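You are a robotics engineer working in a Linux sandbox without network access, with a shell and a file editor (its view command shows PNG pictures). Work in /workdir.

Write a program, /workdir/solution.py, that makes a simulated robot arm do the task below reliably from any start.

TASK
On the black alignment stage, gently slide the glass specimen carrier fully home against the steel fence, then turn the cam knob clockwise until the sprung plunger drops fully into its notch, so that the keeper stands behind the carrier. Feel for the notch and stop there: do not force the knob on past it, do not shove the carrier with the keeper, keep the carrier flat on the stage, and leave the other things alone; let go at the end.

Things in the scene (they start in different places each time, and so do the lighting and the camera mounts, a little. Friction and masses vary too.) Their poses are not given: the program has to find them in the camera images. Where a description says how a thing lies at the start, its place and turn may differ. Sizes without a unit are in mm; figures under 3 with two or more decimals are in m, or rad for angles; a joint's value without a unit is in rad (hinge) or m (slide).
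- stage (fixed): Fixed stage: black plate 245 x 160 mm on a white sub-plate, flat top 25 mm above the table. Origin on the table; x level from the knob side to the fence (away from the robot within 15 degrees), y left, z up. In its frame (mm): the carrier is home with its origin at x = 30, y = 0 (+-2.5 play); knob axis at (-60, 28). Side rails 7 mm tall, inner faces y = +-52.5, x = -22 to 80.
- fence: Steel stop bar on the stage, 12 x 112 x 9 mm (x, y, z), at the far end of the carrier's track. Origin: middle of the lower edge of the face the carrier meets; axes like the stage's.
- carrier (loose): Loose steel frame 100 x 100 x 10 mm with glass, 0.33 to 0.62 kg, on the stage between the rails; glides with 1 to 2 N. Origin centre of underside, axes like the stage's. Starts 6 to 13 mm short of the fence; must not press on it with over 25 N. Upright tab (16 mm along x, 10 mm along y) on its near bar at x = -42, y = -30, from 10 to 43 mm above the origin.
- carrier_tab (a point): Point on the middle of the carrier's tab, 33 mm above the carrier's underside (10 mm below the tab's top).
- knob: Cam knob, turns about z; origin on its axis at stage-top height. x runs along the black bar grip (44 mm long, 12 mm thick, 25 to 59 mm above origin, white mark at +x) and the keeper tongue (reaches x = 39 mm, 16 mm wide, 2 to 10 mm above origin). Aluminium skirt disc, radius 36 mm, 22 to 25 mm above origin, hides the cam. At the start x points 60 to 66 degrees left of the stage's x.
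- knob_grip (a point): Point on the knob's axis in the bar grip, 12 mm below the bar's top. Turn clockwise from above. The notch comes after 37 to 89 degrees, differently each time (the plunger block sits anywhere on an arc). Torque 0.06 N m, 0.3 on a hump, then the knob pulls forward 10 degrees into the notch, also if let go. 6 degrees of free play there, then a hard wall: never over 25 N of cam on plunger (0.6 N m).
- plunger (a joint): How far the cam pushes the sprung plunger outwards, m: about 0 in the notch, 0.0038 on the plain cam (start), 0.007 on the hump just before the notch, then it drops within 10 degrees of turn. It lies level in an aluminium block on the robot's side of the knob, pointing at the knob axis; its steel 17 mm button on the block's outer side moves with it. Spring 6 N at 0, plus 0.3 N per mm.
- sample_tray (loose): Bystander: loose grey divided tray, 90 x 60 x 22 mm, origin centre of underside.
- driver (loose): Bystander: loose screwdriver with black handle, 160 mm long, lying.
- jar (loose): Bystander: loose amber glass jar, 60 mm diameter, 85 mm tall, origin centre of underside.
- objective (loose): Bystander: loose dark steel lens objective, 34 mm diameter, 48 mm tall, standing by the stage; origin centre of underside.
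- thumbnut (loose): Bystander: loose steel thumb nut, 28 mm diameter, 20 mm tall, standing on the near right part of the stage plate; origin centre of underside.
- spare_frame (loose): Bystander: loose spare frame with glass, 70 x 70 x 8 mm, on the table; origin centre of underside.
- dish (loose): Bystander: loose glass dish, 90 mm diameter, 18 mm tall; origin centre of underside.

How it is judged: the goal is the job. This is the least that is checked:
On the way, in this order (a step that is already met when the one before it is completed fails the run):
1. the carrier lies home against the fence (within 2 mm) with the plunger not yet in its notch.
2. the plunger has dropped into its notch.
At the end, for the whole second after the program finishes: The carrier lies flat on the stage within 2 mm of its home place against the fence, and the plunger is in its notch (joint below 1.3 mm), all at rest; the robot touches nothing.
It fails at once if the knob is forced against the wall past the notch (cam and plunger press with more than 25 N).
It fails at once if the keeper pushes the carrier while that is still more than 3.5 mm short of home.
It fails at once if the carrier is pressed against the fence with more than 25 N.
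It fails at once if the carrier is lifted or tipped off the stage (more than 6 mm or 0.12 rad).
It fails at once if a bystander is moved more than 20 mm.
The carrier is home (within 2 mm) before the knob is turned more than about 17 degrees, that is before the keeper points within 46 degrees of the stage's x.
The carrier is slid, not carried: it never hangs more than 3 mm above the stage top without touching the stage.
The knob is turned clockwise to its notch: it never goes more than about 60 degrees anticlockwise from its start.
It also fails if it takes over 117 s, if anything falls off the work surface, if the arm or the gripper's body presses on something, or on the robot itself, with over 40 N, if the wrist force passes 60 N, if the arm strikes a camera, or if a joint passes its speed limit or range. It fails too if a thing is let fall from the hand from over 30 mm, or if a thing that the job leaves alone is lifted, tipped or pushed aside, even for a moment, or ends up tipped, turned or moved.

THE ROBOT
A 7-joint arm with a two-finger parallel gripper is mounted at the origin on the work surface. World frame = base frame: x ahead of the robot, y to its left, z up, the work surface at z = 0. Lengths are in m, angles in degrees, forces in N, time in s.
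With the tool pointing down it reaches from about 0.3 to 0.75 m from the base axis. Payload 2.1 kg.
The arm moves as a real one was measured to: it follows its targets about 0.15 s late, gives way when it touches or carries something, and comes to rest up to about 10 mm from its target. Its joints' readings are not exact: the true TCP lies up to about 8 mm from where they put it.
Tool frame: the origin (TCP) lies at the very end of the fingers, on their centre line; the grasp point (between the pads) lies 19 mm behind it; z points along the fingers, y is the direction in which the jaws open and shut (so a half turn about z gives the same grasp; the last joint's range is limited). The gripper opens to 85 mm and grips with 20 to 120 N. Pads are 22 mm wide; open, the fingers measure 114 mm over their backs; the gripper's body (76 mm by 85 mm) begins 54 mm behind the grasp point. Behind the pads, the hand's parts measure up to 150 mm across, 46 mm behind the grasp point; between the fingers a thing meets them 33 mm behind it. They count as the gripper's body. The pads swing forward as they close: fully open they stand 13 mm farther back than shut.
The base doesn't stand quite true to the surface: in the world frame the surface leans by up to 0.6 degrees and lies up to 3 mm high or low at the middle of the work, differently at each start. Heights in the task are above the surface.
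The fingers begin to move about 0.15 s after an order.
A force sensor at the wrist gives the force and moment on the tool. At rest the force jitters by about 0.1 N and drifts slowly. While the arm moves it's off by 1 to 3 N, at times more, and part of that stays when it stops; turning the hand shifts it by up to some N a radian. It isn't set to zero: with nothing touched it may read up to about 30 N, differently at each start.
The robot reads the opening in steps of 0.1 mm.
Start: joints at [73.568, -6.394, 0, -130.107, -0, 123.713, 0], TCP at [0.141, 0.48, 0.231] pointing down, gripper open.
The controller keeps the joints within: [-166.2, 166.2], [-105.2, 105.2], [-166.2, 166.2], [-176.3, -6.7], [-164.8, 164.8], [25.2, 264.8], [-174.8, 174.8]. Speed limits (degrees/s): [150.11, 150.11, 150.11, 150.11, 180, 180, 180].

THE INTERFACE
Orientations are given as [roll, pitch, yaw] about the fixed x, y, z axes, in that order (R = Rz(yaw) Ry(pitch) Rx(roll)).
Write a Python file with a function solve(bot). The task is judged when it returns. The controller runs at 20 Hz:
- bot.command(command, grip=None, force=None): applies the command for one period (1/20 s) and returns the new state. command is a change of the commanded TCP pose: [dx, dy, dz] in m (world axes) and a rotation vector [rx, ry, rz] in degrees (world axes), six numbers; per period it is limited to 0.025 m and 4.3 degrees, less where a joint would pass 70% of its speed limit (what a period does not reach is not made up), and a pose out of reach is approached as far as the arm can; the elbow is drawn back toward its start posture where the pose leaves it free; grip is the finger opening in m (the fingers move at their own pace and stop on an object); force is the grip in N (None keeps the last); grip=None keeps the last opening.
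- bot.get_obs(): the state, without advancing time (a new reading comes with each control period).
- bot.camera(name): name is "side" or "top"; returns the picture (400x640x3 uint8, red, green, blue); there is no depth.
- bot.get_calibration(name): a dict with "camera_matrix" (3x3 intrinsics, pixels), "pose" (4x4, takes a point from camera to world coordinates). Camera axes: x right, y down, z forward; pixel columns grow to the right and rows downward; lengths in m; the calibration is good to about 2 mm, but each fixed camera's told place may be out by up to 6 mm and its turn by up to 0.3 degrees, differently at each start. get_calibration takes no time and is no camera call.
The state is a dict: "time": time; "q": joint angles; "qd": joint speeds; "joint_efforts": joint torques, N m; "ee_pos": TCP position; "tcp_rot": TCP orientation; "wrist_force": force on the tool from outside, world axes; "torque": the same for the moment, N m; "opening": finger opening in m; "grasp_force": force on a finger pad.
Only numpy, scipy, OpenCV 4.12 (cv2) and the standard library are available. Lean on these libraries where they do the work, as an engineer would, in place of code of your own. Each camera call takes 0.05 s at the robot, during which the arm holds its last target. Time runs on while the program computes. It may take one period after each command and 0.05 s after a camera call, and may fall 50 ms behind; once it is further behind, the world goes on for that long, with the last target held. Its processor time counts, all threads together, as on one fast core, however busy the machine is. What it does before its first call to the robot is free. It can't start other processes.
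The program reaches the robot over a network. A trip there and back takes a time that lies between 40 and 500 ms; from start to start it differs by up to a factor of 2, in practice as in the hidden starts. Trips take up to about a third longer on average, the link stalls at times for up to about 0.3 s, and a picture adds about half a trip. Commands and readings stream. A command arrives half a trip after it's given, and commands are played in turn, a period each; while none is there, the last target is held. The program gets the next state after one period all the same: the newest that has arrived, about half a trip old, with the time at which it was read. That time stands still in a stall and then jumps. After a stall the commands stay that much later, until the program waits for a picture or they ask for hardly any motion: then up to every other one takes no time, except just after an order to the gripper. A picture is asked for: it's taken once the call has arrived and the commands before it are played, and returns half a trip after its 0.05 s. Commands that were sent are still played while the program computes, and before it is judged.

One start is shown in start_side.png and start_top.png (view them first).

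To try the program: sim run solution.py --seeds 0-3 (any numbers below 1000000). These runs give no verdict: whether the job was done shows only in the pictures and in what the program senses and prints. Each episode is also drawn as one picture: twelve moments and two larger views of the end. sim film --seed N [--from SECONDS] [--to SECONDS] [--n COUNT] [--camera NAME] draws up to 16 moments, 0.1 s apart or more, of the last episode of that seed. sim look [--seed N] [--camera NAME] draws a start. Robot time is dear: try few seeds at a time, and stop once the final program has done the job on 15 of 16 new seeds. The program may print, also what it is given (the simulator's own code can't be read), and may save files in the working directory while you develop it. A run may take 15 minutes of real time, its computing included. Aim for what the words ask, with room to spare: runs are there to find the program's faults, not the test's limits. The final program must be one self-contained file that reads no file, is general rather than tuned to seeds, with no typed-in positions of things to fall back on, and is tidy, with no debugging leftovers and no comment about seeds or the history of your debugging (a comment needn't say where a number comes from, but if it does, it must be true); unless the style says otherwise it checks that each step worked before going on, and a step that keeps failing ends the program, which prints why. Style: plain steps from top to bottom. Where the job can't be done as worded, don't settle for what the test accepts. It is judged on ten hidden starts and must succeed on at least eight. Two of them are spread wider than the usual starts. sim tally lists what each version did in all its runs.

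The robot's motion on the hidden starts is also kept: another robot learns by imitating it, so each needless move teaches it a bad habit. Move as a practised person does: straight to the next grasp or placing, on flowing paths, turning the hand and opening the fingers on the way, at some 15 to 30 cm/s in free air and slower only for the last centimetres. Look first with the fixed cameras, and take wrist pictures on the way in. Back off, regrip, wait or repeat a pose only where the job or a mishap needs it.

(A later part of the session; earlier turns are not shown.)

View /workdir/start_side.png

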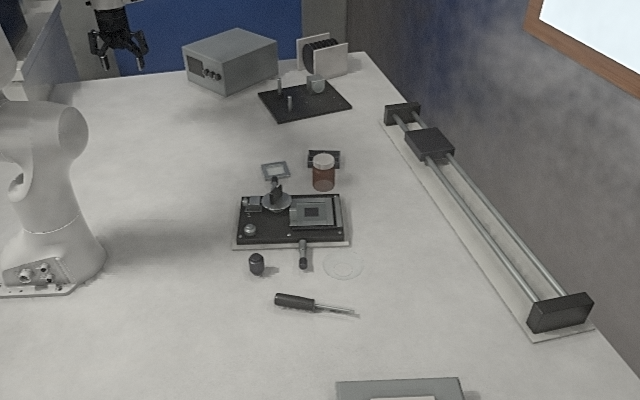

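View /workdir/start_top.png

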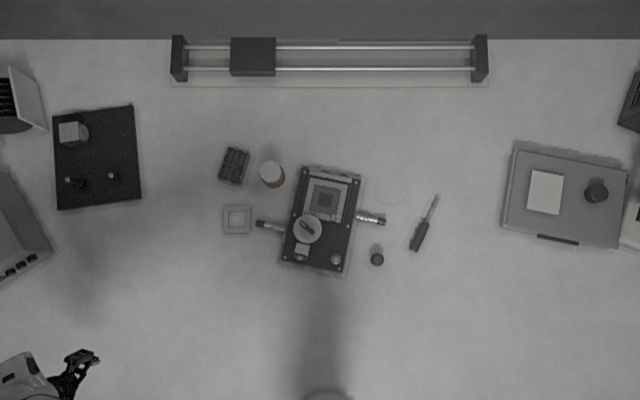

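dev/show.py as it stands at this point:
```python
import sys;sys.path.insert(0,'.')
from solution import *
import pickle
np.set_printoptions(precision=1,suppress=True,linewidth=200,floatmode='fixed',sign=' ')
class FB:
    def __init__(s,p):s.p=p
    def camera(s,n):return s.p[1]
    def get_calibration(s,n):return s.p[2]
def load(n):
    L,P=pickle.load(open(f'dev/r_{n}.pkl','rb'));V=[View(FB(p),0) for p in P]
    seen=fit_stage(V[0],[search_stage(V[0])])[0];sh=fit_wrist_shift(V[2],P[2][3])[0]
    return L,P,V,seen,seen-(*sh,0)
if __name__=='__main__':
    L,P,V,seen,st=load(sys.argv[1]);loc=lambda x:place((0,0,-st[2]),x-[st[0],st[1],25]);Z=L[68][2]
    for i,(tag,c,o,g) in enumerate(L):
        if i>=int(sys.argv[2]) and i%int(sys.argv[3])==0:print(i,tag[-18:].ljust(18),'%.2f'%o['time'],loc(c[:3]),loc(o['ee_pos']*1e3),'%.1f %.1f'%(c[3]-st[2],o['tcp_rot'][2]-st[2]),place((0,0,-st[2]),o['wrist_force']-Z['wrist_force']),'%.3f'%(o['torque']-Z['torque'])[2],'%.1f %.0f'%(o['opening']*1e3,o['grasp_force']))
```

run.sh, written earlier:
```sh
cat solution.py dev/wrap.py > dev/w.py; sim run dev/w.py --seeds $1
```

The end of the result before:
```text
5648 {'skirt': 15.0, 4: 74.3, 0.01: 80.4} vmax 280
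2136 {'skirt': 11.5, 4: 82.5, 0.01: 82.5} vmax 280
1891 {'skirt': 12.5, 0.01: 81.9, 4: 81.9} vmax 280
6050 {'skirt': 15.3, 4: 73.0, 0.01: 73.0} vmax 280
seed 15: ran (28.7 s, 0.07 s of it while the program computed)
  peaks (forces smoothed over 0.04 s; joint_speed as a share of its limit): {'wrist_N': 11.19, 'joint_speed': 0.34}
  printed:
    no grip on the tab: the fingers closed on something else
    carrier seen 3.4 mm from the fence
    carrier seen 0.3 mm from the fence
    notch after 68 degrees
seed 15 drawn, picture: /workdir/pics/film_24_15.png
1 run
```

```bash
cd /workdir; sed -n '1,55p;170,400p' solution.py; sim run solution.py --seeds 100-107 | grep -v drawn
```

```text
"""Slide the specimen carrier home against the fence, then turn the cam knob into its notch.

Lengths are in mm and angles in degrees. A flat pose is (x, y, yaw); a hand pose is
(x, y, z, yaw) with the fingers pointing down. All heights count from the stage's top.
"""
import cv2
import numpy as np
from scipy import ndimage, optimize
from scipy.interpolate import BPoly
from scipy.spatial.transform import Rotation

MM = 1e-3
PERIOD = 0.05
TRIES = 3

# The stage, in its own frame.
STAGE_TOP = 25
PLATE_NEAR, PLATE_FAR, PLATE_SIDE, PLATE_THICK = -150, 95, 80, 16
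SCREWS = np.array([(x, side * y, 1.0) for x, y in ((-140, 70), (-30, 70), (85, 68))
                   for side in (-1, 1)])
HOME_X = 30
KNOB, SKIRT_RADIUS, SKIRT_TOP = (-60, 28), 36, 25
BAR_TOP, BAR_THICK = 59, 12
TAB, TAB_THICK = (-42, -30), 16         # in the carrier's frame

# The dark round cap on top of the wrist, relative to the fingertips.
CAP_HEIGHT, CAP_AHEAD, CAP_RADIUS, CAP_TILT = 347, 2.5, 32.5, 14

# Least fit scores that count as having seen a thing.
STAGE_SEEN, CARRIER_SEEN, CAP_SEEN = 0.6, 0.08, 0.15

# The hand. Forces are in N, torques in N m, speeds and accelerations per second.
OPEN, GRIP_FORCE = 42, 25
TAB_Z, BAR_Z, CLEAR_Z = 25, 38, 74      # fingertip heights
FLY_SPEED, HOP_SPEED, SPEED_UP, SLOW_DOWN = 280, 150, 600, 300
LANDED_FORCE = 7

# The arm is soft: it lands short of its target's reach, and creeps left as it settles and pushes.
DESCENT_SHORTFALL, SETTLE_CREEP, PUSH_CREEP = 6, 2, 1.2

# Readings come late, so the target never leads the last reading by more than is harmless.
PUSH_SPEED, PUSH_LEAD, PUSH_SINK, SEAT_FORCE = 15, 19, 2.5, 4.5
TURN_SPEED, FEEL_SPEED, TURN_LEAD, TURN_MAX = 26, 18, 13, 115

# How the cam feels: torque above that of the plain cam, against the turn from the hump's foot.
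CAM_ANGLE = (0, 1.5, 5, 10, 14, 17.5, 20.5, 22.3, 24, 27, 28.5)
CAM_TORQUE = (0, 0.14, 0.21, 0, -0.02, -0.09, -0.24, -0.42, -0.32, -0.27, -0.04)
NOTCH_ANGLE = 30                        # just inside the free play
CAM_MISFIT, BLOCKED_TORQUE = 0.08, 0.42


class Failed(Exception):
    """A step did not work; the message says why."""


    edges = np.array([np.linspace((-20, y, BAR_TOP), (20, y, BAR_TOP), 20)
                      for y in (-BAR_THICK / 2, BAR_THICK / 2)])
    outward = np.array([[(0, -2, 0)], [(0, 2, 0)]])

    def score(angle):
        return top.contrast(stage, place((*KNOB, angle), edges), place((0, 0, angle), outward))
    return max(np.arange(45, 85, 0.5), key=score)


def fit_wrist_shift(top, state):
    """How far the wrist's cap appears from where the joint readings put it."""
    tool = Rotation.from_euler("xyz", state["tcp_rot"], degrees=True)
    wrist = tool * Rotation.from_euler("ZX", [-state["q"][6], 180], degrees=True)
    radial = (wrist * Rotation.from_euler("y", CAP_TILT, degrees=True)).apply(CIRCLE)
    centre = state["ee_pos"] / MM - (0, 0, STAGE_TOP) + wrist.apply((CAP_AHEAD, 0, CAP_HEIGHT))
    rim = centre + CAP_RADIUS * radial
    return best_fit(lambda xy: top.contrast((*xy, 0), rim, 1.5 * radial),
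                    [(x, y) for x in range(-18, 19, 3) for y in range(-18, 19, 3)])


# ---------------------------------------------------------------- motion

class Arm:
    """Streams hand poses to the robot and keeps track of the commanded one."""

    def __init__(self, bot):
        self.bot = bot
        self.target = self.pose
        self.side_miss = 0
        self.free_force = self.state["wrist_force"]

    @property
    def state(self):
        return self.bot.get_obs()

    @property
    def pose(self):
        return np.r_[self.state["ee_pos"] / MM - (0, 0, STAGE_TOP), self.state["tcp_rot"][2]]

    @property
    def opening(self):
        return self.state["opening"] / MM

    @property
    def force(self):
        return self.state["wrist_force"] - self.free_force

    @property
    def twist(self):
        """Torque that resists a clockwise turn, plus the sensor's offset."""
        return self.state["torque"][2]

    def aim(self, goal):
        """The target that makes a descent end at the goal."""
        bearing = np.degrees(np.arctan2(goal[1], goal[0]))
        return goal + np.r_[place((0, 0, bearing), (DESCENT_SHORTFALL, -self.side_miss, 0)), 0]

    def note_side_miss(self):
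        """Remember how far to the left of its target the free hand comes to rest."""
        left = unit(np.degrees(np.arctan2(self.target[1], self.target[0])) + 90)
        self.side_miss = (self.pose - self.target)[:3] @ left + SETTLE_CREEP

    def step(self, target, opening=None):
        change = target - self.target
        self.target = np.array(target, float)
        grip = {} if opening is None else dict(grip=opening * MM, force=GRIP_FORCE)
        self.bot.command([*(change[:3] * MM), 0, 0, change[3]], **grip)

    def hold(self, seconds):
        for _ in range(round(seconds / PERIOD)):
            self.step(self.target)

    def sweep(self, goal, speed, rise=0, drop=0, opening=None):
        """A smooth curve that leaves `rise` upwards and arrives from `drop` above the goal."""
        up = np.array([0, 0, 1, 0])
        knots = np.array([self.target, self.target + rise * up, goal + drop * up, goal])
        path = BPoly(knots[:, None], [0, 1])(np.linspace(0, 1, 200))
        along = np.r_[0, np.cumsum(np.linalg.norm(np.diff(path, axis=0), axis=1))]
        done, now = 0, 0
        while done < along[-1]:
            now = min(speed, now + SPEED_UP * PERIOD, np.sqrt(2 * SLOW_DOWN * (along[-1] - done)))
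            done += now * PERIOD
            self.step(np.array([np.interp(done, along, axis) for axis in path.T]), opening)
            opening = None

    def close_on(self, thickness):
        """Close the fingers gently on a thing; returns what went wrong, or None."""
        free_force = self.free_force
        ramp = np.linspace(OPEN, thickness - 8, 13)[1:]
        for opening in [*ramp, *[None] * 30]:
            if self.opening > OPEN - 5:
                if self.force[2] > LANDED_FORCE:
                    return "landed on something"
                free_force = self.state["wrist_force"]
            elif self.opening < thickness - 3:
                return "closed on nothing"
            elif self.opening < thickness + 3 and self.state["grasp_force"] > 10:
                self.free_force = free_force
                self.step(self.target, ramp[-1])
                return None
            self.step(self.target, opening)
        return "closed on something else"

    def let_go(self, ease=(0, 0, 0)):
        """Open the fingers, easing the target meanwhile so that the hand doesn't spring away."""
        for _ in range(3):
            self.step(self.target + np.r_[ease, 0] / 3, OPEN)
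        self.hold(0.15)

    def lift(self):
        self.sweep(np.r_[self.target[:2], CLEAR_Z + 20, self.target[3]], HOP_SPEED)


# ---------------------------------------------------------------- steps

def survey(bot):
    """The stage as each camera sees it, the carrier's position and the bar's angle."""
    for _ in range(TRIES):
        top, side = View(bot, "top"), View(bot, "side")
        in_top, stage_score = fit_stage(top, [search_stage(top)])
        carrier, carrier_score = fit_carrier(top, in_top)
        if stage_score > STAGE_SEEN and carrier_score > CARRIER_SEEN:
            in_side, _ = fit_stage(side, [in_top + (x, y, 0) for x in range(-16, 17, 4)
                                          for y in range(-25, 26, 5)])
            # Shift the side view's frame so that both cameras agree about the carrier.
            in_side[:2] = place(in_side, (*(fit_carrier(side, in_side)[0] - carrier), 0))[:2]
            return in_top, in_side, carrier, fit_bar(top, in_top)
    raise Failed("cannot find the stage and its carrier")


def align(arm, in_top):
    """The stage in the arm's own coordinates, from seeing the wrist above it."""
    for _ in range(TRIES):
        shift, score = fit_wrist_shift(View(arm.bot, "top"), arm.state)
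        if score > CAP_SEEN:
            return in_top - (*shift, 0)
    raise Failed("cannot see the wrist above the stage")


def take_hold(arm, goal, thickness, name):
    """Bring the open fingers down around a thing, over everything on the way, and grip it."""
    goal = arm.aim(goal)
    for _ in range(TRIES):
        if arm.target[2] > BAR_TOP:
            arm.free_force = arm.state["wrist_force"]
            arm.sweep(goal, HOP_SPEED, drop=0.9 * (arm.target[2] - goal[2]))
        else:
            crest = CLEAR_Z + 36
            arm.sweep(goal, HOP_SPEED, rise=crest - arm.target[2], drop=crest - goal[2])
        arm.hold(0.2)
        trouble = arm.close_on(thickness)
        if trouble is None:
            return
        print(f"no grip on the {name}: the fingers {trouble}")
        goal[2] += -6 if trouble == "closed on nothing" else 6
        arm.let_go()
        arm.lift()
        arm.hold(0.6)
    raise Failed(f"cannot grip the {name}")


def push_home(arm, stage, carrier):
    """Slide the held carrier to mid-track, bearing down lightly, until the fence pushes back."""
    ahead, left = unit(stage[2]), unit(stage[2] + 90)
    trim = -(carrier[1] + PUSH_CREEP) * left + (0, 0, arm.pose[2] - PUSH_SINK - arm.target[2])
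    for count in range(120):
        if -arm.force @ ahead > SEAT_FORCE:
            before = arm.pose
            arm.hold(0.25)
            if -arm.force @ ahead > SEAT_FORCE and (arm.pose - before)[:3] @ ahead < 1:
                return
        room = PUSH_LEAD - (arm.target - arm.pose)[:3] @ ahead
        move = ahead * np.clip(room, 0, PUSH_SPEED * PERIOD) + (trim / 5 if count < 5 else 0)
        arm.step(arm.target + np.r_[move, 0])
    raise Failed("the carrier does not come up against the fence")


def match_cam(felt):
    """How far the knob is past the hump's foot (0 if not there yet), and the misfit in N m.

    `felt` holds (turn, torque) readings. The sensor's offset drifts as the hand turns, so a
    straight line is taken out before the readings are compared with the cam's profile.
    """
    turn, torque = np.array([reading for reading in felt if reading[0] > felt[-1][0] - 45]).T
    if len(turn) < 4:
        return 0, 0
    past = np.arange(0, min(turn[-1] - 1, NOTCH_ANGLE + 6), 0.25)
    rest = torque[:, None] - np.interp((turn - turn[-1])[:, None] + past, CAM_ANGLE, CAM_TORQUE)
    squares = np.polyfit(turn, rest, 1, full=True)[1]
    return past[np.argmin(squares)], np.sqrt(squares.min() / len(turn))


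def turn_to_notch(arm):
    """Turn clockwise over the hump, follow the knob's pull, and stop where the pull has ended."""
    start = arm.pose[3]
    felt, past, misfit = [], 0, 0
    for _ in range(300):
        yaw, twist = arm.pose[3], arm.twist
        turned = start - yaw
        if turned > (felt[-1][0] + 0.25 if felt else 2):
            felt.append((turned, twist))
            past, misfit = match_cam(felt)
        if past >= CAM_ANGLE[-1] and misfit < CAM_MISFIT:
            return turned
        if turned > TURN_MAX:
            raise Failed("felt no notch")
        if twist - np.median([torque for _, torque in felt[-30:]] or twist) > BLOCKED_TORQUE:
            raise Failed("the knob is blocked")
        room = arm.target[3] - (yaw - min(TURN_LEAD, NOTCH_ANGLE - past))
        speed = FEEL_SPEED if past > 2 else TURN_SPEED
        arm.step(arm.target - (0, 0, 0, np.clip(room, 0, speed * PERIOD)))
    raise Failed("the knob does not reach a notch")


def do_job(arm):
    # 1. Look, fly to just above the tab with the jaws along the track, and sight the wrist.
    in_top, in_side, carrier, bar_angle = survey(arm.bot)
    above_tab = hand_pose(in_top, *(carrier + TAB), CLEAR_Z, 90)
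    arm.sweep(arm.aim(above_tab), FLY_SPEED, drop=35, opening=OPEN)
    arm.hold(0.25)
    stage = align(arm, in_top)
    arm.note_side_miss()
    ahead = unit(stage[2])

    for _ in range(TRIES):
        # 2. Slide the carrier home by its tab, and let go while still pressing it there.
        take_hold(arm, hand_pose(stage, *(carrier + TAB), TAB_Z, 90), TAB_THICK, "tab")
        push_home(arm, stage, carrier)
        at_fence = arm.pose[:3]
        lead = (arm.target[:3] - at_fence) @ ahead
        arm.let_go(ease=-0.8 * lead * ahead + (0, 0, PUSH_SINK))
seed 100: ran (15.91 s, 0.07 s of it while the program computed)
  peaks (forces smoothed over 0.04 s; joint_speed as a share of its limit): {'wrist_N': 12.11, 'joint_speed': 0.36}
  printed:
    carrier seen -0.1 mm from the fence
    notch after 41 degrees
seed 101: ran (16.22 s, 0.07 s of it while the program computed)
  peaks (forces smoothed over 0.04 s; joint_speed as a share of its limit): {'wrist_N': 14.63, 'joint_speed': 0.32}
  printed:
    carrier seen 1.3 mm from the fence
    notch after 69 degrees
seed 102: ran (16.36 s, 0.07 s of it while the program computed)
  peaks (forces smoothed over 0.04 s; joint_speed as a share of its limit): {'wrist_N': 14.86, 'joint_speed': 0.35}
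  printed:
    carrier seen 0.1 mm from the fence
    notch after 58 degrees
seed 103: ran (15.96 s, 0.07 s of it while the program computed)
  peaks (forces smoothed over 0.04 s; joint_speed as a share of its limit): {'wrist_N': 15.51, 'joint_speed': 0.33}
  printed:
    carrier seen 1.4 mm from the fence
    notch after 55 degrees
seed 104: ran (16.22 s, 0.07 s of it while the program computed)
  peaks (forces smoothed over 0.04 s; joint_speed as a share of its limit): {'wrist_N': 10.36, 'joint_speed': 0.35}
  printed:
    carrier seen 0.7 mm from the fence
    notch after 63 degrees
seed 105: ran (15.95 s, 0.07 s of it while the program computed)
  peaks (forces smoothed over 0.04 s; joint_speed as a share of its limit): {'wrist_N': 15.31, 'joint_speed': 0.34}
  printed:
    carrier seen 1.3 mm from the fence
    notch after 60 degrees
seed 106: ran (15.8 s, 0.07 s of it while the program computed)
  peaks (forces smoothed over 0.04 s; joint_speed as a share of its limit): {'wrist_N': 9.62, 'joint_speed': 0.34}
  printed:
    carrier seen 1.5 mm from the fence
    notch after 51 degrees
seed 107: ran (15.32 s, 0.07 s of it while the program computed)
  peaks (forces smoothed over 0.04 s; joint_speed as a share of its limit): {'wrist_N': 12.9, 'joint_speed': 0.3}
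  printed:
    carrier seen -0.7 mm from the fence
    notch after 41 degrees
8 run
```

```bash
cd /workdir; sh dev/run.sh 101,103,106 > dev/out; grep -E 'carrier|log|peaks' dev/out; python3 dev/sum.py; for n in $(awk '/log/{print $2}' dev/out); do python3 dev/show.py $n 60 1 > dev/t; k=$(grep -n 'push_home/hold' dev/t | head -1 | cut -d: -f1); sed -n "$((k-4)),$((k+20))p" dev/t; echo; done
```

View /workdir/dev/z.png

```text
  peaks (forces smoothed over 0.04 s; joint_speed as a share of its limit): {'wrist_N': 14.63, 'joint_speed': 0.32}
    carrier seen 1.3 mm from the fence
    log 4070
  peaks (forces smoothed over 0.04 s; joint_speed as a share of its limit): {'wrist_N': 15.54, 'joint_speed': 0.33}
    carrier seen 1.4 mm from the fence
    log 5604
  peaks (forces smoothed over 0.04 s; joint_speed as a share of its limit): {'wrist_N': 9.62, 'joint_speed': 0.34}
    carrier seen 1.5 mm from the fence
    log 0297
4070 stage [553.4  -0.1   2.7] shift [-4.0 -0.2] scores 1.57 1.14 cap 0.49 car 0.30 carrier [23.5 -0.5] [ 24.0   0.5] [(array([ 29.1,   1.5]), 0.26), (array([ 29.3,   1.4]), 0.25)]
   land tab [ 1.0 -2.7 -0.5] fence [-11.9 -31.3  23.6] [-10.8   0.9   7.8] minFz -0.1 land knob [ 1.3 -1.3 -0.2]
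   hop maxF [ 2.5  1.6  1.5] low dx [-0.3 -0.8] [ 8.8  1.7] cross z 76
   turn peak 0.31@18.6 pull -0.18@2.3 final yaw -5.0 tz 0.29 maxafter 0.29 pos [-59.6  28.0  37.8] maxF [ 4.4  2.0  5.2] lift F [ 1.7  0.8  1.9]
5604 stage [ 509.7   41.8   10.4] shift [-4.6  7.1] scores 1.62 1.06 cap 0.52 car 0.26 carrier [21.8 -0.3] [ 24.2   0.4] [(array([ 31.0,   1.6]), 0.2), (array([ 31.4,   1.6]), 0.21)]
   land tab [ 0.9 -2.5 -0.5] fence [-12.6 -30.8  23.8] [-10.8   1.3  10.4] minFz -0.4 land knob [ 0.4 -1.8 -0.1]
   hop maxF [ 1.2  1.5  1.9] low dx [-0.3 -1.7] [ 7.9 -0.6] cross z 76
   turn peak 0.23@32.2 pull -0.33@16.7 final yaw 8.9 tz 0.03 maxafter 0.04 pos [-58.5  25.9  38.1] maxF [ 3.9  3.5  3.6] lift F [ 0.6  0.8  2.6]
0297 stage [ 593.3  129.2   13.2] shift [-2.7 -5.8] scores 1.50 0.80 cap 0.47 car 0.28 carrier [ 18.5   0.4] [ 18.6   0.6] [(array([ 28.7,   0.4]), 0.22), (array([ 28.7,   0.4]), 0.22)]
   land tab [ 1.2 -1.6 -0.2] fence [-10.8 -31.0  24.4] [-7.6  0.2  3.7] minFz -0.3 land knob [ 2.7 -1.4 -0.1]
   hop maxF [ 1.7  1.0  1.4] low dx [-0.2 -0.9] [ 8.2  1.4] cross z 79
   turn peak 0.24@33.7 pull -0.38@16.9 final yaw 9.3 tz 0.01 maxafter 0.01 pos [-57.0  26.5  38.1] maxF [ 3.5  1.8  4.5] lift F [ 0.8  1.5  2.0]
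112 push_home          6.65 [ -0.8 -34.2  21.1] [-12.8 -31.5  24.0] 90.0 90.3 [-0.8 -0.4  0.1] 0.014 15.4 24
113 push_home          6.70 [ -0.1 -34.2  21.1] [-12.2 -31.4  23.9] 90.0 90.4 [-2.2  0.2  1.5] 0.020 15.4 25
114 push_home          6.75 [  0.7 -34.2  21.1] [-12.2 -31.3  23.6] 90.0 90.4 [-3.7  0.1  2.1] 0.002 15.4 26
115 push_home          6.81 [  1.4 -34.2  21.1] [-12.1 -31.3  23.6] 90.0 90.4 [-5.6  0.4  3.8] 0.016 15.4 26
116 push_home/hold     6.86 [  1.4 -34.2  21.1] [-12.1 -31.3  23.6] 90.0 90.4 [-7.3  0.4  6.0] 0.010 15.4 27
117 push_home/hold     6.90 [  1.4 -34.2  21.1] [-12.0 -31.3  23.6] 90.0 90.4 [-8.6  0.4  7.2] 0.024 15.4 27
118 push_home/hold     6.96 [  1.4 -34.2  21.1] [-11.9 -31.3  23.6] 90.0 90.4 [-10.4   0.6   9.3] 0.021 15.4 27
119 push_home/hold     7.01 [  1.4 -34.2  21.1] [-11.9 -31.3  23.6] 90.0 90.4 [-10.8   0.6   9.2] 0.028 15.4 28
120 push_home/hold     7.05 [  1.4 -34.2  21.1] [-11.9 -31.3  23.6] 90.0 90.4 [-10.4   0.6   7.9] 0.026 15.4 27
121 let_go             7.11 [ -2.1 -34.2  21.9] [-11.9 -31.4  23.6] 90.0 90.4 [-10.7   0.6   8.0] 0.032 15.4 28
122 let_go             7.16 [ -5.7 -34.2  22.8] [-11.9 -31.3  23.6] 90.0 90.4 [-10.8   0.5   8.4] 0.043 15.4 28
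123 let_go             7.21 [ -9.3 -34.2  23.6] [-11.9 -31.4  23.6] 90.0 90.4 [-10.9   0.6   8.5] 0.035 15.4 28
124 let_go/hold        7.25 [ -9.3 -34.2  23.6] [-11.9 -31.4  23.6] 90.0 90.4 [-11.0   0.6   8.8] 0.026 15.4 28
125 let_go/hold        7.31 [ -9.3 -34.2  23.6] [-11.9 -31.4  23.6] 90.0 90.4 [-11.3   0.7   8.9] 0.035 15.4 28
126 let_go/hold        7.36 [ -9.3 -34.2  23.6] [-11.9 -31.4  23.5] 90.0 90.4 [-11.2   0.9  10.6] 0.031 15.4 28
127 take_hold/sweep    7.41 [ -9.3 -34.2  25.1] [-12.0 -31.4  23.5] 90.0 90.4 [-3.2  1.0  0.4] 0.011 16.9 1
128 take_hold/sweep    7.45 [ -9.3 -34.1  28.1] [-12.0 -31.2  23.4] 90.0 90.4 [-0.4  0.2 -0.1] 0.015 22.6 0
129 take_hold/sweep    7.50 [ -9.4 -33.9  32.6] [-12.0 -31.3  23.3] 89.9 90.4 [-0.0  0.1 -0.1] 0.027 29.9 0
130 take_hold/sweep    7.56 [ -9.7 -33.5  38.6] [-12.1 -31.5  23.3] 89.7 90.4 [-0.3  0.1  0.3] 0.011 38.7 0
131 take_hold/sweep    7.61 [-10.4 -32.6  46.0] [-12.1 -31.6  23.2] 89.3 90.4 [ 0.0  0.1  0.2] 0.019 41.9 0
132 take_hold/sweep    7.66 [-11.4 -31.3  53.3] [-12.2 -31.8  23.2] 88.8 90.4 [-0.2 -0.1 -0.1] 0.011 42.0 0
133 take_hold/sweep    7.70 [-12.7 -29.5  60.4] [-12.2 -31.9  23.1] 88.0 90.4 [-0.3  0.1  0.0] 0.019 42.0 0
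134 take_hold/sweep    7.75 [-14.5 -27.2  67.2] [-11.8 -32.0  23.5] 87.0 90.4 [-0.3  0.1 -0.6] 0.020 42.0 0
135 take_hold/sweep    7.80 [-16.7 -24.2  73.6] [-10.7 -32.1  24.6] 85.8 90.4 [-0.2 -0.2 -0.6] 0.016 42.0 0
136 take_hold/sweep    7.85 [-19.4 -20.6  79.3] [ -8.8 -32.1  27.4] 84.2 90.3 [-0.2  0.2 -1.4] 0.011 42.0 0

111 push_home          6.71 [ -2.6 -34.4  21.3] [-14.6 -31.0  24.0] 90.0 89.9 [-0.7 -1.0 -0.5] -0.018 15.4 24
112 push_home          6.75 [ -1.9 -34.4  21.3] [-14.0 -30.9  24.0] 90.0 90.0 [-0.9 -0.9 -0.3] -0.013 15.4 24
113 push_home          6.80 [ -1.1 -34.4  21.3] [-13.2 -30.8  24.0] 90.0 90.1 [-0.9 -0.7 -0.2] -0.005 15.4 24
114 push_home          6.86 [ -0.4 -34.4  21.3] [-12.7 -30.7  23.8] 90.0 90.1 [-7.0 -0.1  9.7] -0.018 15.4 26
115 push_home/hold     6.90 [ -0.4 -34.4  21.3] [-12.7 -30.8  23.7] 90.0 90.2 [-7.0  0.4  8.2] -0.026 15.4 26
116 push_home/hold     6.95 [ -0.4 -34.4  21.3] [-12.6 -30.8  23.7] 90.0 90.2 [-8.7  0.8  9.1] -0.036 15.4 26
117 push_home/hold     7.00 [ -0.4 -34.4  21.3] [-12.6 -30.8  23.7] 90.0 90.2 [-10.2   1.0  11.3] -0.027 15.4 26
118 push_home/hold     7.05 [ -0.4 -34.4  21.3] [-12.5 -30.8  23.8] 90.0 90.2 [-10.7   1.1  11.2] -0.044 15.4 26
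119 push_home/hold     7.11 [ -0.4 -34.4  21.3] [-12.6 -30.8  23.8] 90.0 90.2 [-10.7   0.9  10.2] -0.035 15.4 26
120 let_go             7.16 [ -3.6 -34.4  22.2] [-12.5 -30.8  23.8] 90.0 90.2 [-10.5   0.7   9.5] -0.028 15.4 26
121 let_go             7.20 [ -6.9 -34.4  23.0] [-12.5 -30.8  23.8] 90.0 90.2 [-10.7   0.7   9.6] -0.046 15.4 26
122 let_go             7.26 [-10.1 -34.4  23.8] [-12.5 -30.9  23.8] 90.0 90.2 [-10.9   0.8  10.1] -0.052 15.4 27
123 let_go/hold        7.31 [-10.1 -34.4  23.8] [-12.5 -30.9  23.8] 90.0 90.2 [-11.0   0.9  10.2] -0.041 15.4 27
124 let_go/hold        7.36 [-10.1 -34.4  23.8] [-12.6 -30.8  23.7] 90.0 90.2 [-11.0   0.8  10.4] -0.047 15.4 27
125 let_go/hold        7.40 [-10.1 -34.4  23.8] [-12.5 -30.9  23.8] 90.0 90.2 [-11.0   0.9  10.6] -0.040 15.4 27
126 take_hold/sweep    7.45 [-10.1 -34.4  25.3] [-12.6 -30.9  23.7] 90.0 90.2 [-10.3   1.3  10.3] -0.042 15.4 27
127 take_hold/sweep    7.50 [-10.2 -34.3  28.3] [-12.7 -30.9  23.7] 90.0 90.3 [ 0.6 -0.6 -0.2] -0.001 17.8 0
128 take_hold/sweep    7.55 [-10.3 -34.2  32.8] [-12.6 -31.0  23.6] 89.9 90.3 [ 0.2 -0.3  0.3] -0.004 25.0 0
129 take_hold/sweep    7.60 [-10.6 -33.7  38.8] [-12.7 -31.2  23.6] 89.7 90.3 [ 0.0 -0.6 -0.2] -0.018 32.5 0
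130 take_hold/sweep    7.65 [-11.3 -32.8  46.2] [-12.7 -31.5  23.6] 89.3 90.4 [-0.1 -0.5 -0.2] -0.015 39.9 0
131 take_hold/sweep    7.70 [-12.3 -31.5  53.5] [-12.8 -31.7  23.5] 88.8 90.4 [ 0.1 -0.7  0.0] -0.017 41.9 0
132 take_hold/sweep    7.76 [-13.6 -29.7  60.6] [-12.9 -31.9  23.5] 88.0 90.4 [ 0.2 -0.6 -0.1] -0.020 42.0 0
133 take_hold/sweep    7.80 [-15.4 -27.4  67.4] [-12.8 -32.0  23.5] 86.9 90.4 [-0.0 -0.4 -0.2] -0.001 42.0 0
134 take_hold/sweep    7.85 [-17.6 -24.4  73.8] [-12.2 -32.2  24.0] 85.6 90.4 [-0.3 -0.1 -0.4] -0.006 42.0 0
135 take_hold/sweep    7.90 [-20.3 -20.7  79.5] [-10.7 -32.3  25.6] 84.1 90.3 [-0.3 -0.1 -0.6] -0.019 42.0 0

113 push_home          6.77 [ -1.9 -33.6  22.0] [-13.4 -31.1  24.6] 90.0 90.5 [-1.1  0.0 -0.7] 0.012 15.4 24
114 push_home          6.82 [ -1.2 -33.6  22.0] [-12.4 -31.1  24.6] 90.0 90.5 [-1.1  0.1 -0.4] 0.023 15.4 24
115 push_home          6.87 [ -0.4 -33.6  22.0] [-11.5 -31.1  24.5] 90.0 90.5 [-1.4 -0.0 -0.5] 0.024 15.4 24
116 push_home          6.92 [  0.3 -33.6  22.0] [-10.8 -31.1  24.4] 90.0 90.5 [-6.6  0.7  2.6] 0.019 15.4 25
117 push_home/hold     6.97 [  0.3 -33.6  22.0] [-10.9 -31.1  24.4] 90.0 90.5 [-7.3  0.1  7.0] 0.025 15.4 26
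118 push_home/hold     7.02 [  0.3 -33.6  22.0] [-10.9 -31.1  24.3] 90.0 90.5 [-8.1  0.3  5.1] 0.034 15.4 26
119 push_home/hold     7.07 [  0.3 -33.6  22.0] [-10.8 -31.1  24.4] 90.0 90.5 [-8.1  0.2  5.1] 0.029 15.4 26
120 push_home/hold     7.12 [  0.3 -33.6  22.0] [-10.8 -31.1  24.4] 90.0 90.5 [-8.0  0.2  4.0] 0.027 15.4 26
121 push_home/hold     7.17 [  0.3 -33.6  22.0] [-10.8 -31.0  24.4] 90.0 90.5 [-7.8  0.2  3.2] 0.012 15.4 26
122 let_go             7.22 [ -2.6 -33.6  22.9] [-10.8 -30.9  24.4] 90.0 90.5 [-8.2  0.2  3.6] 0.006 15.4 26
123 let_go             7.27 [ -5.6 -33.6  23.7] [-10.8 -30.9  24.4] 90.0 90.5 [-8.0  0.3  3.7] 0.007 15.4 26
124 let_go             7.32 [ -8.6 -33.6  24.5] [-10.7 -30.9  24.4] 90.0 90.5 [-8.1  0.3  3.8] 0.013 15.4 26
125 let_go/hold        7.37 [ -8.6 -33.6  24.5] [-10.7 -31.0  24.4] 90.0 90.5 [-8.1  0.4  3.9] 0.015 15.4 26
126 let_go/hold        7.42 [ -8.6 -33.6  24.5] [-10.8 -30.9  24.4] 90.0 90.5 [-8.1  0.4  4.2] 0.013 15.4 26
127 let_go/hold        7.47 [ -8.6 -33.6  24.5] [-10.8 -30.9  24.4] 90.0 90.5 [-8.0  0.5  5.3] 0.006 15.4 26
128 take_hold/sweep    7.52 [ -8.6 -33.6  26.0] [-10.8 -30.9  24.3] 90.0 90.5 [-0.4  0.0 -1.0] -0.007 20.2 0
129 take_hold/sweep    7.57 [ -8.6 -33.6  29.0] [-10.8 -31.1  24.2] 90.0 90.5 [-0.2  0.0 -0.5] -0.007 27.5 0
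130 take_hold/sweep    7.62 [ -8.7 -33.4  33.5] [-10.8 -31.4  24.2] 89.9 90.5 [-0.6 -0.1 -0.3] 0.000 35.0 0
131 take_hold/sweep    7.67 [ -9.1 -33.0  39.5] [-10.9 -31.7  24.2] 89.7 90.4 [-0.3 -0.1 -0.6] -0.010 41.4 0
132 take_hold/sweep    7.72 [ -9.7 -32.1  46.9] [-10.9 -31.8  24.2] 89.2 90.4 [-0.2 -0.1 -0.3] -0.004 42.0 0
133 take_hold/sweep    7.77 [-10.7 -30.7  54.2] [-10.9 -31.9  24.1] 88.6 90.4 [-0.3 -0.2 -0.7] -0.004 42.0 0
134 take_hold/sweep    7.82 [-12.1 -28.9  61.3] [-10.6 -31.9  24.4] 87.7 90.4 [-0.4 -0.1 -1.1] -0.001 42.0 0
135 take_hold/sweep    7.87 [-13.8 -26.5  68.0] [ -9.5 -32.0  25.4] 86.5 90.4 [-0.5 -0.2 -1.3] 0.001 42.0 0
136 take_hold/sweep    7.92 [-16.1 -23.5  74.3] [ -7.6 -31.8  27.6] 85.0 90.3 [-1.0  0.3 -1.5] -0.004 42.0 0
137 take_hold/sweep    7.97 [-18.8 -19.8  80.0] [ -5.2 -31.6  31.6] 83.2 90.1 [-0.4  0.4 -1.9] -0.012 42.0 0
```

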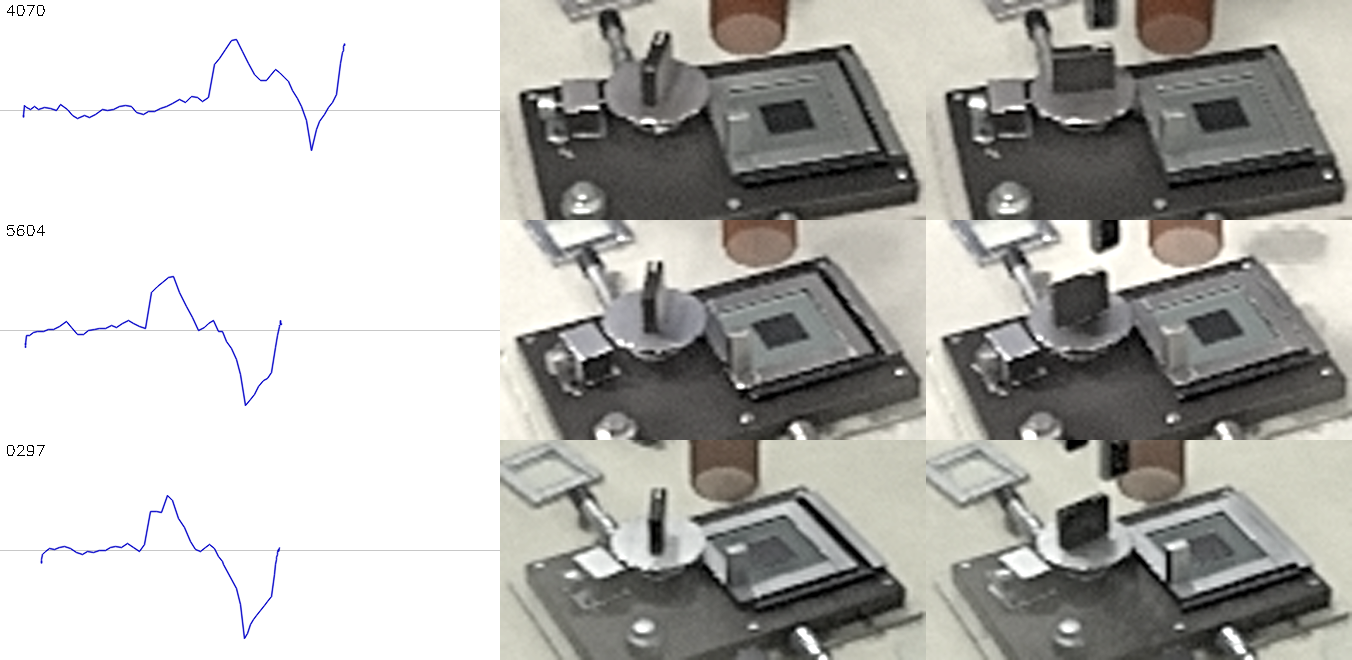

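```bash
cd /workdir; cat > dev/a6.py <<'E'
import sys,re,glob;sys.path.insert(0,'dev')
from show import *
def dip(v,st):
    p=np.exp(v.light(st,grid(np.arange(62,90,.5),np.arange(-40,20,2.))+(0,0,9.5))).mean(0)
    closed=np.minimum(np.maximum.accumulate(p),np.maximum.accumulate(p[::-1])[::-1])
    return np.sum(1-p/closed)*.5
for f in sorted(glob.glob('dev/r_*.pkl')):
    L,P,V,seen,st=load(f[6:10]);side,ss=fit_stage(V[1],[seen+(x,y,0) for x in range(-16,17,4) for y in range(-25,26,5)])
    c=fit_carrier(V[0],seen)[0];d=[dip(v,side) for v in (V[1],V[3],V[-1])]
    print(f,'gap %.1f'%(30-c[0]),np.array(d),'est %.1f'%((30-c[0])*d[1]/d[0]),'pose %.1f'%(30-fit_carrier(V[3],side)[0][0]))
for s in range(10):
    d=pickle.load(open(f'dev/s{s}.pkl','rb'));T,S=[View(FB((0,d[n][0],d[n+'_cal'])),0) for n in('top','side')]
    seen=fit_stage(T,[search_stage(T)])[0];side,ss=fit_stage(S,[seen+(x,y,0) for x in range(-16,17,4) for y in range(-25,26,5)])
    print(s,'%.1f %.1f'%(30-fit_carrier(T,seen)[0][0],dip(S,side)))
E
python3 dev/a6.py
```

```text
dev/r_0297.pkl gap 11.5 [ 8.4  0.7  0.6] est 0.9 pose 1.3
dev/r_1667.pkl gap 7.7 [ 4.1  0.5  0.5] est 0.9 pose 0.8
dev/r_1891.pkl gap 6.1 [ 4.9  0.5  0.5] est 0.6 pose 0.9
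dev/r_2136.pkl gap 6.9 [ 4.8  0.7  0.7] est 1.0 pose -0.1
dev/r_2697.pkl gap 6.3 [ 3.0  0.3  0.5] est 0.7 pose -0.1
dev/r_4070.pkl gap 6.5 [ 3.9  0.6  0.5] est 1.0 pose 0.9
dev/r_5604.pkl gap 8.2 [ 5.3  0.3  0.2] est 0.5 pose -1.0
dev/r_5648.pkl gap 9.8 [ 4.3  0.1  0.2] est 0.2 pose -0.9
dev/r_6050.pkl gap 9.7 [ 7.9  0.8  0.8] est 0.9 pose 0.7
dev/r_6665.pkl gap 12.3 [ 6.0  0.5  0.5] est 1.0 pose 0.3
dev/r_9069.pkl gap 12.9 [ 6.6  0.5  0.5] est 1.0 pose 0.9
dev/r_9775.pkl gap 10.8 [ 7.2  0.2  0.2] est 0.3 pose 0.3
0 8.8 6.0
1 9.0 4.4
2 11.0 7.2
3 8.7 6.1
4 6.2 3.9
5 13.0 7.7
6 7.4 5.6
7 7.9 4.1
8 12.3 5.9
9 13.0 6.6
```

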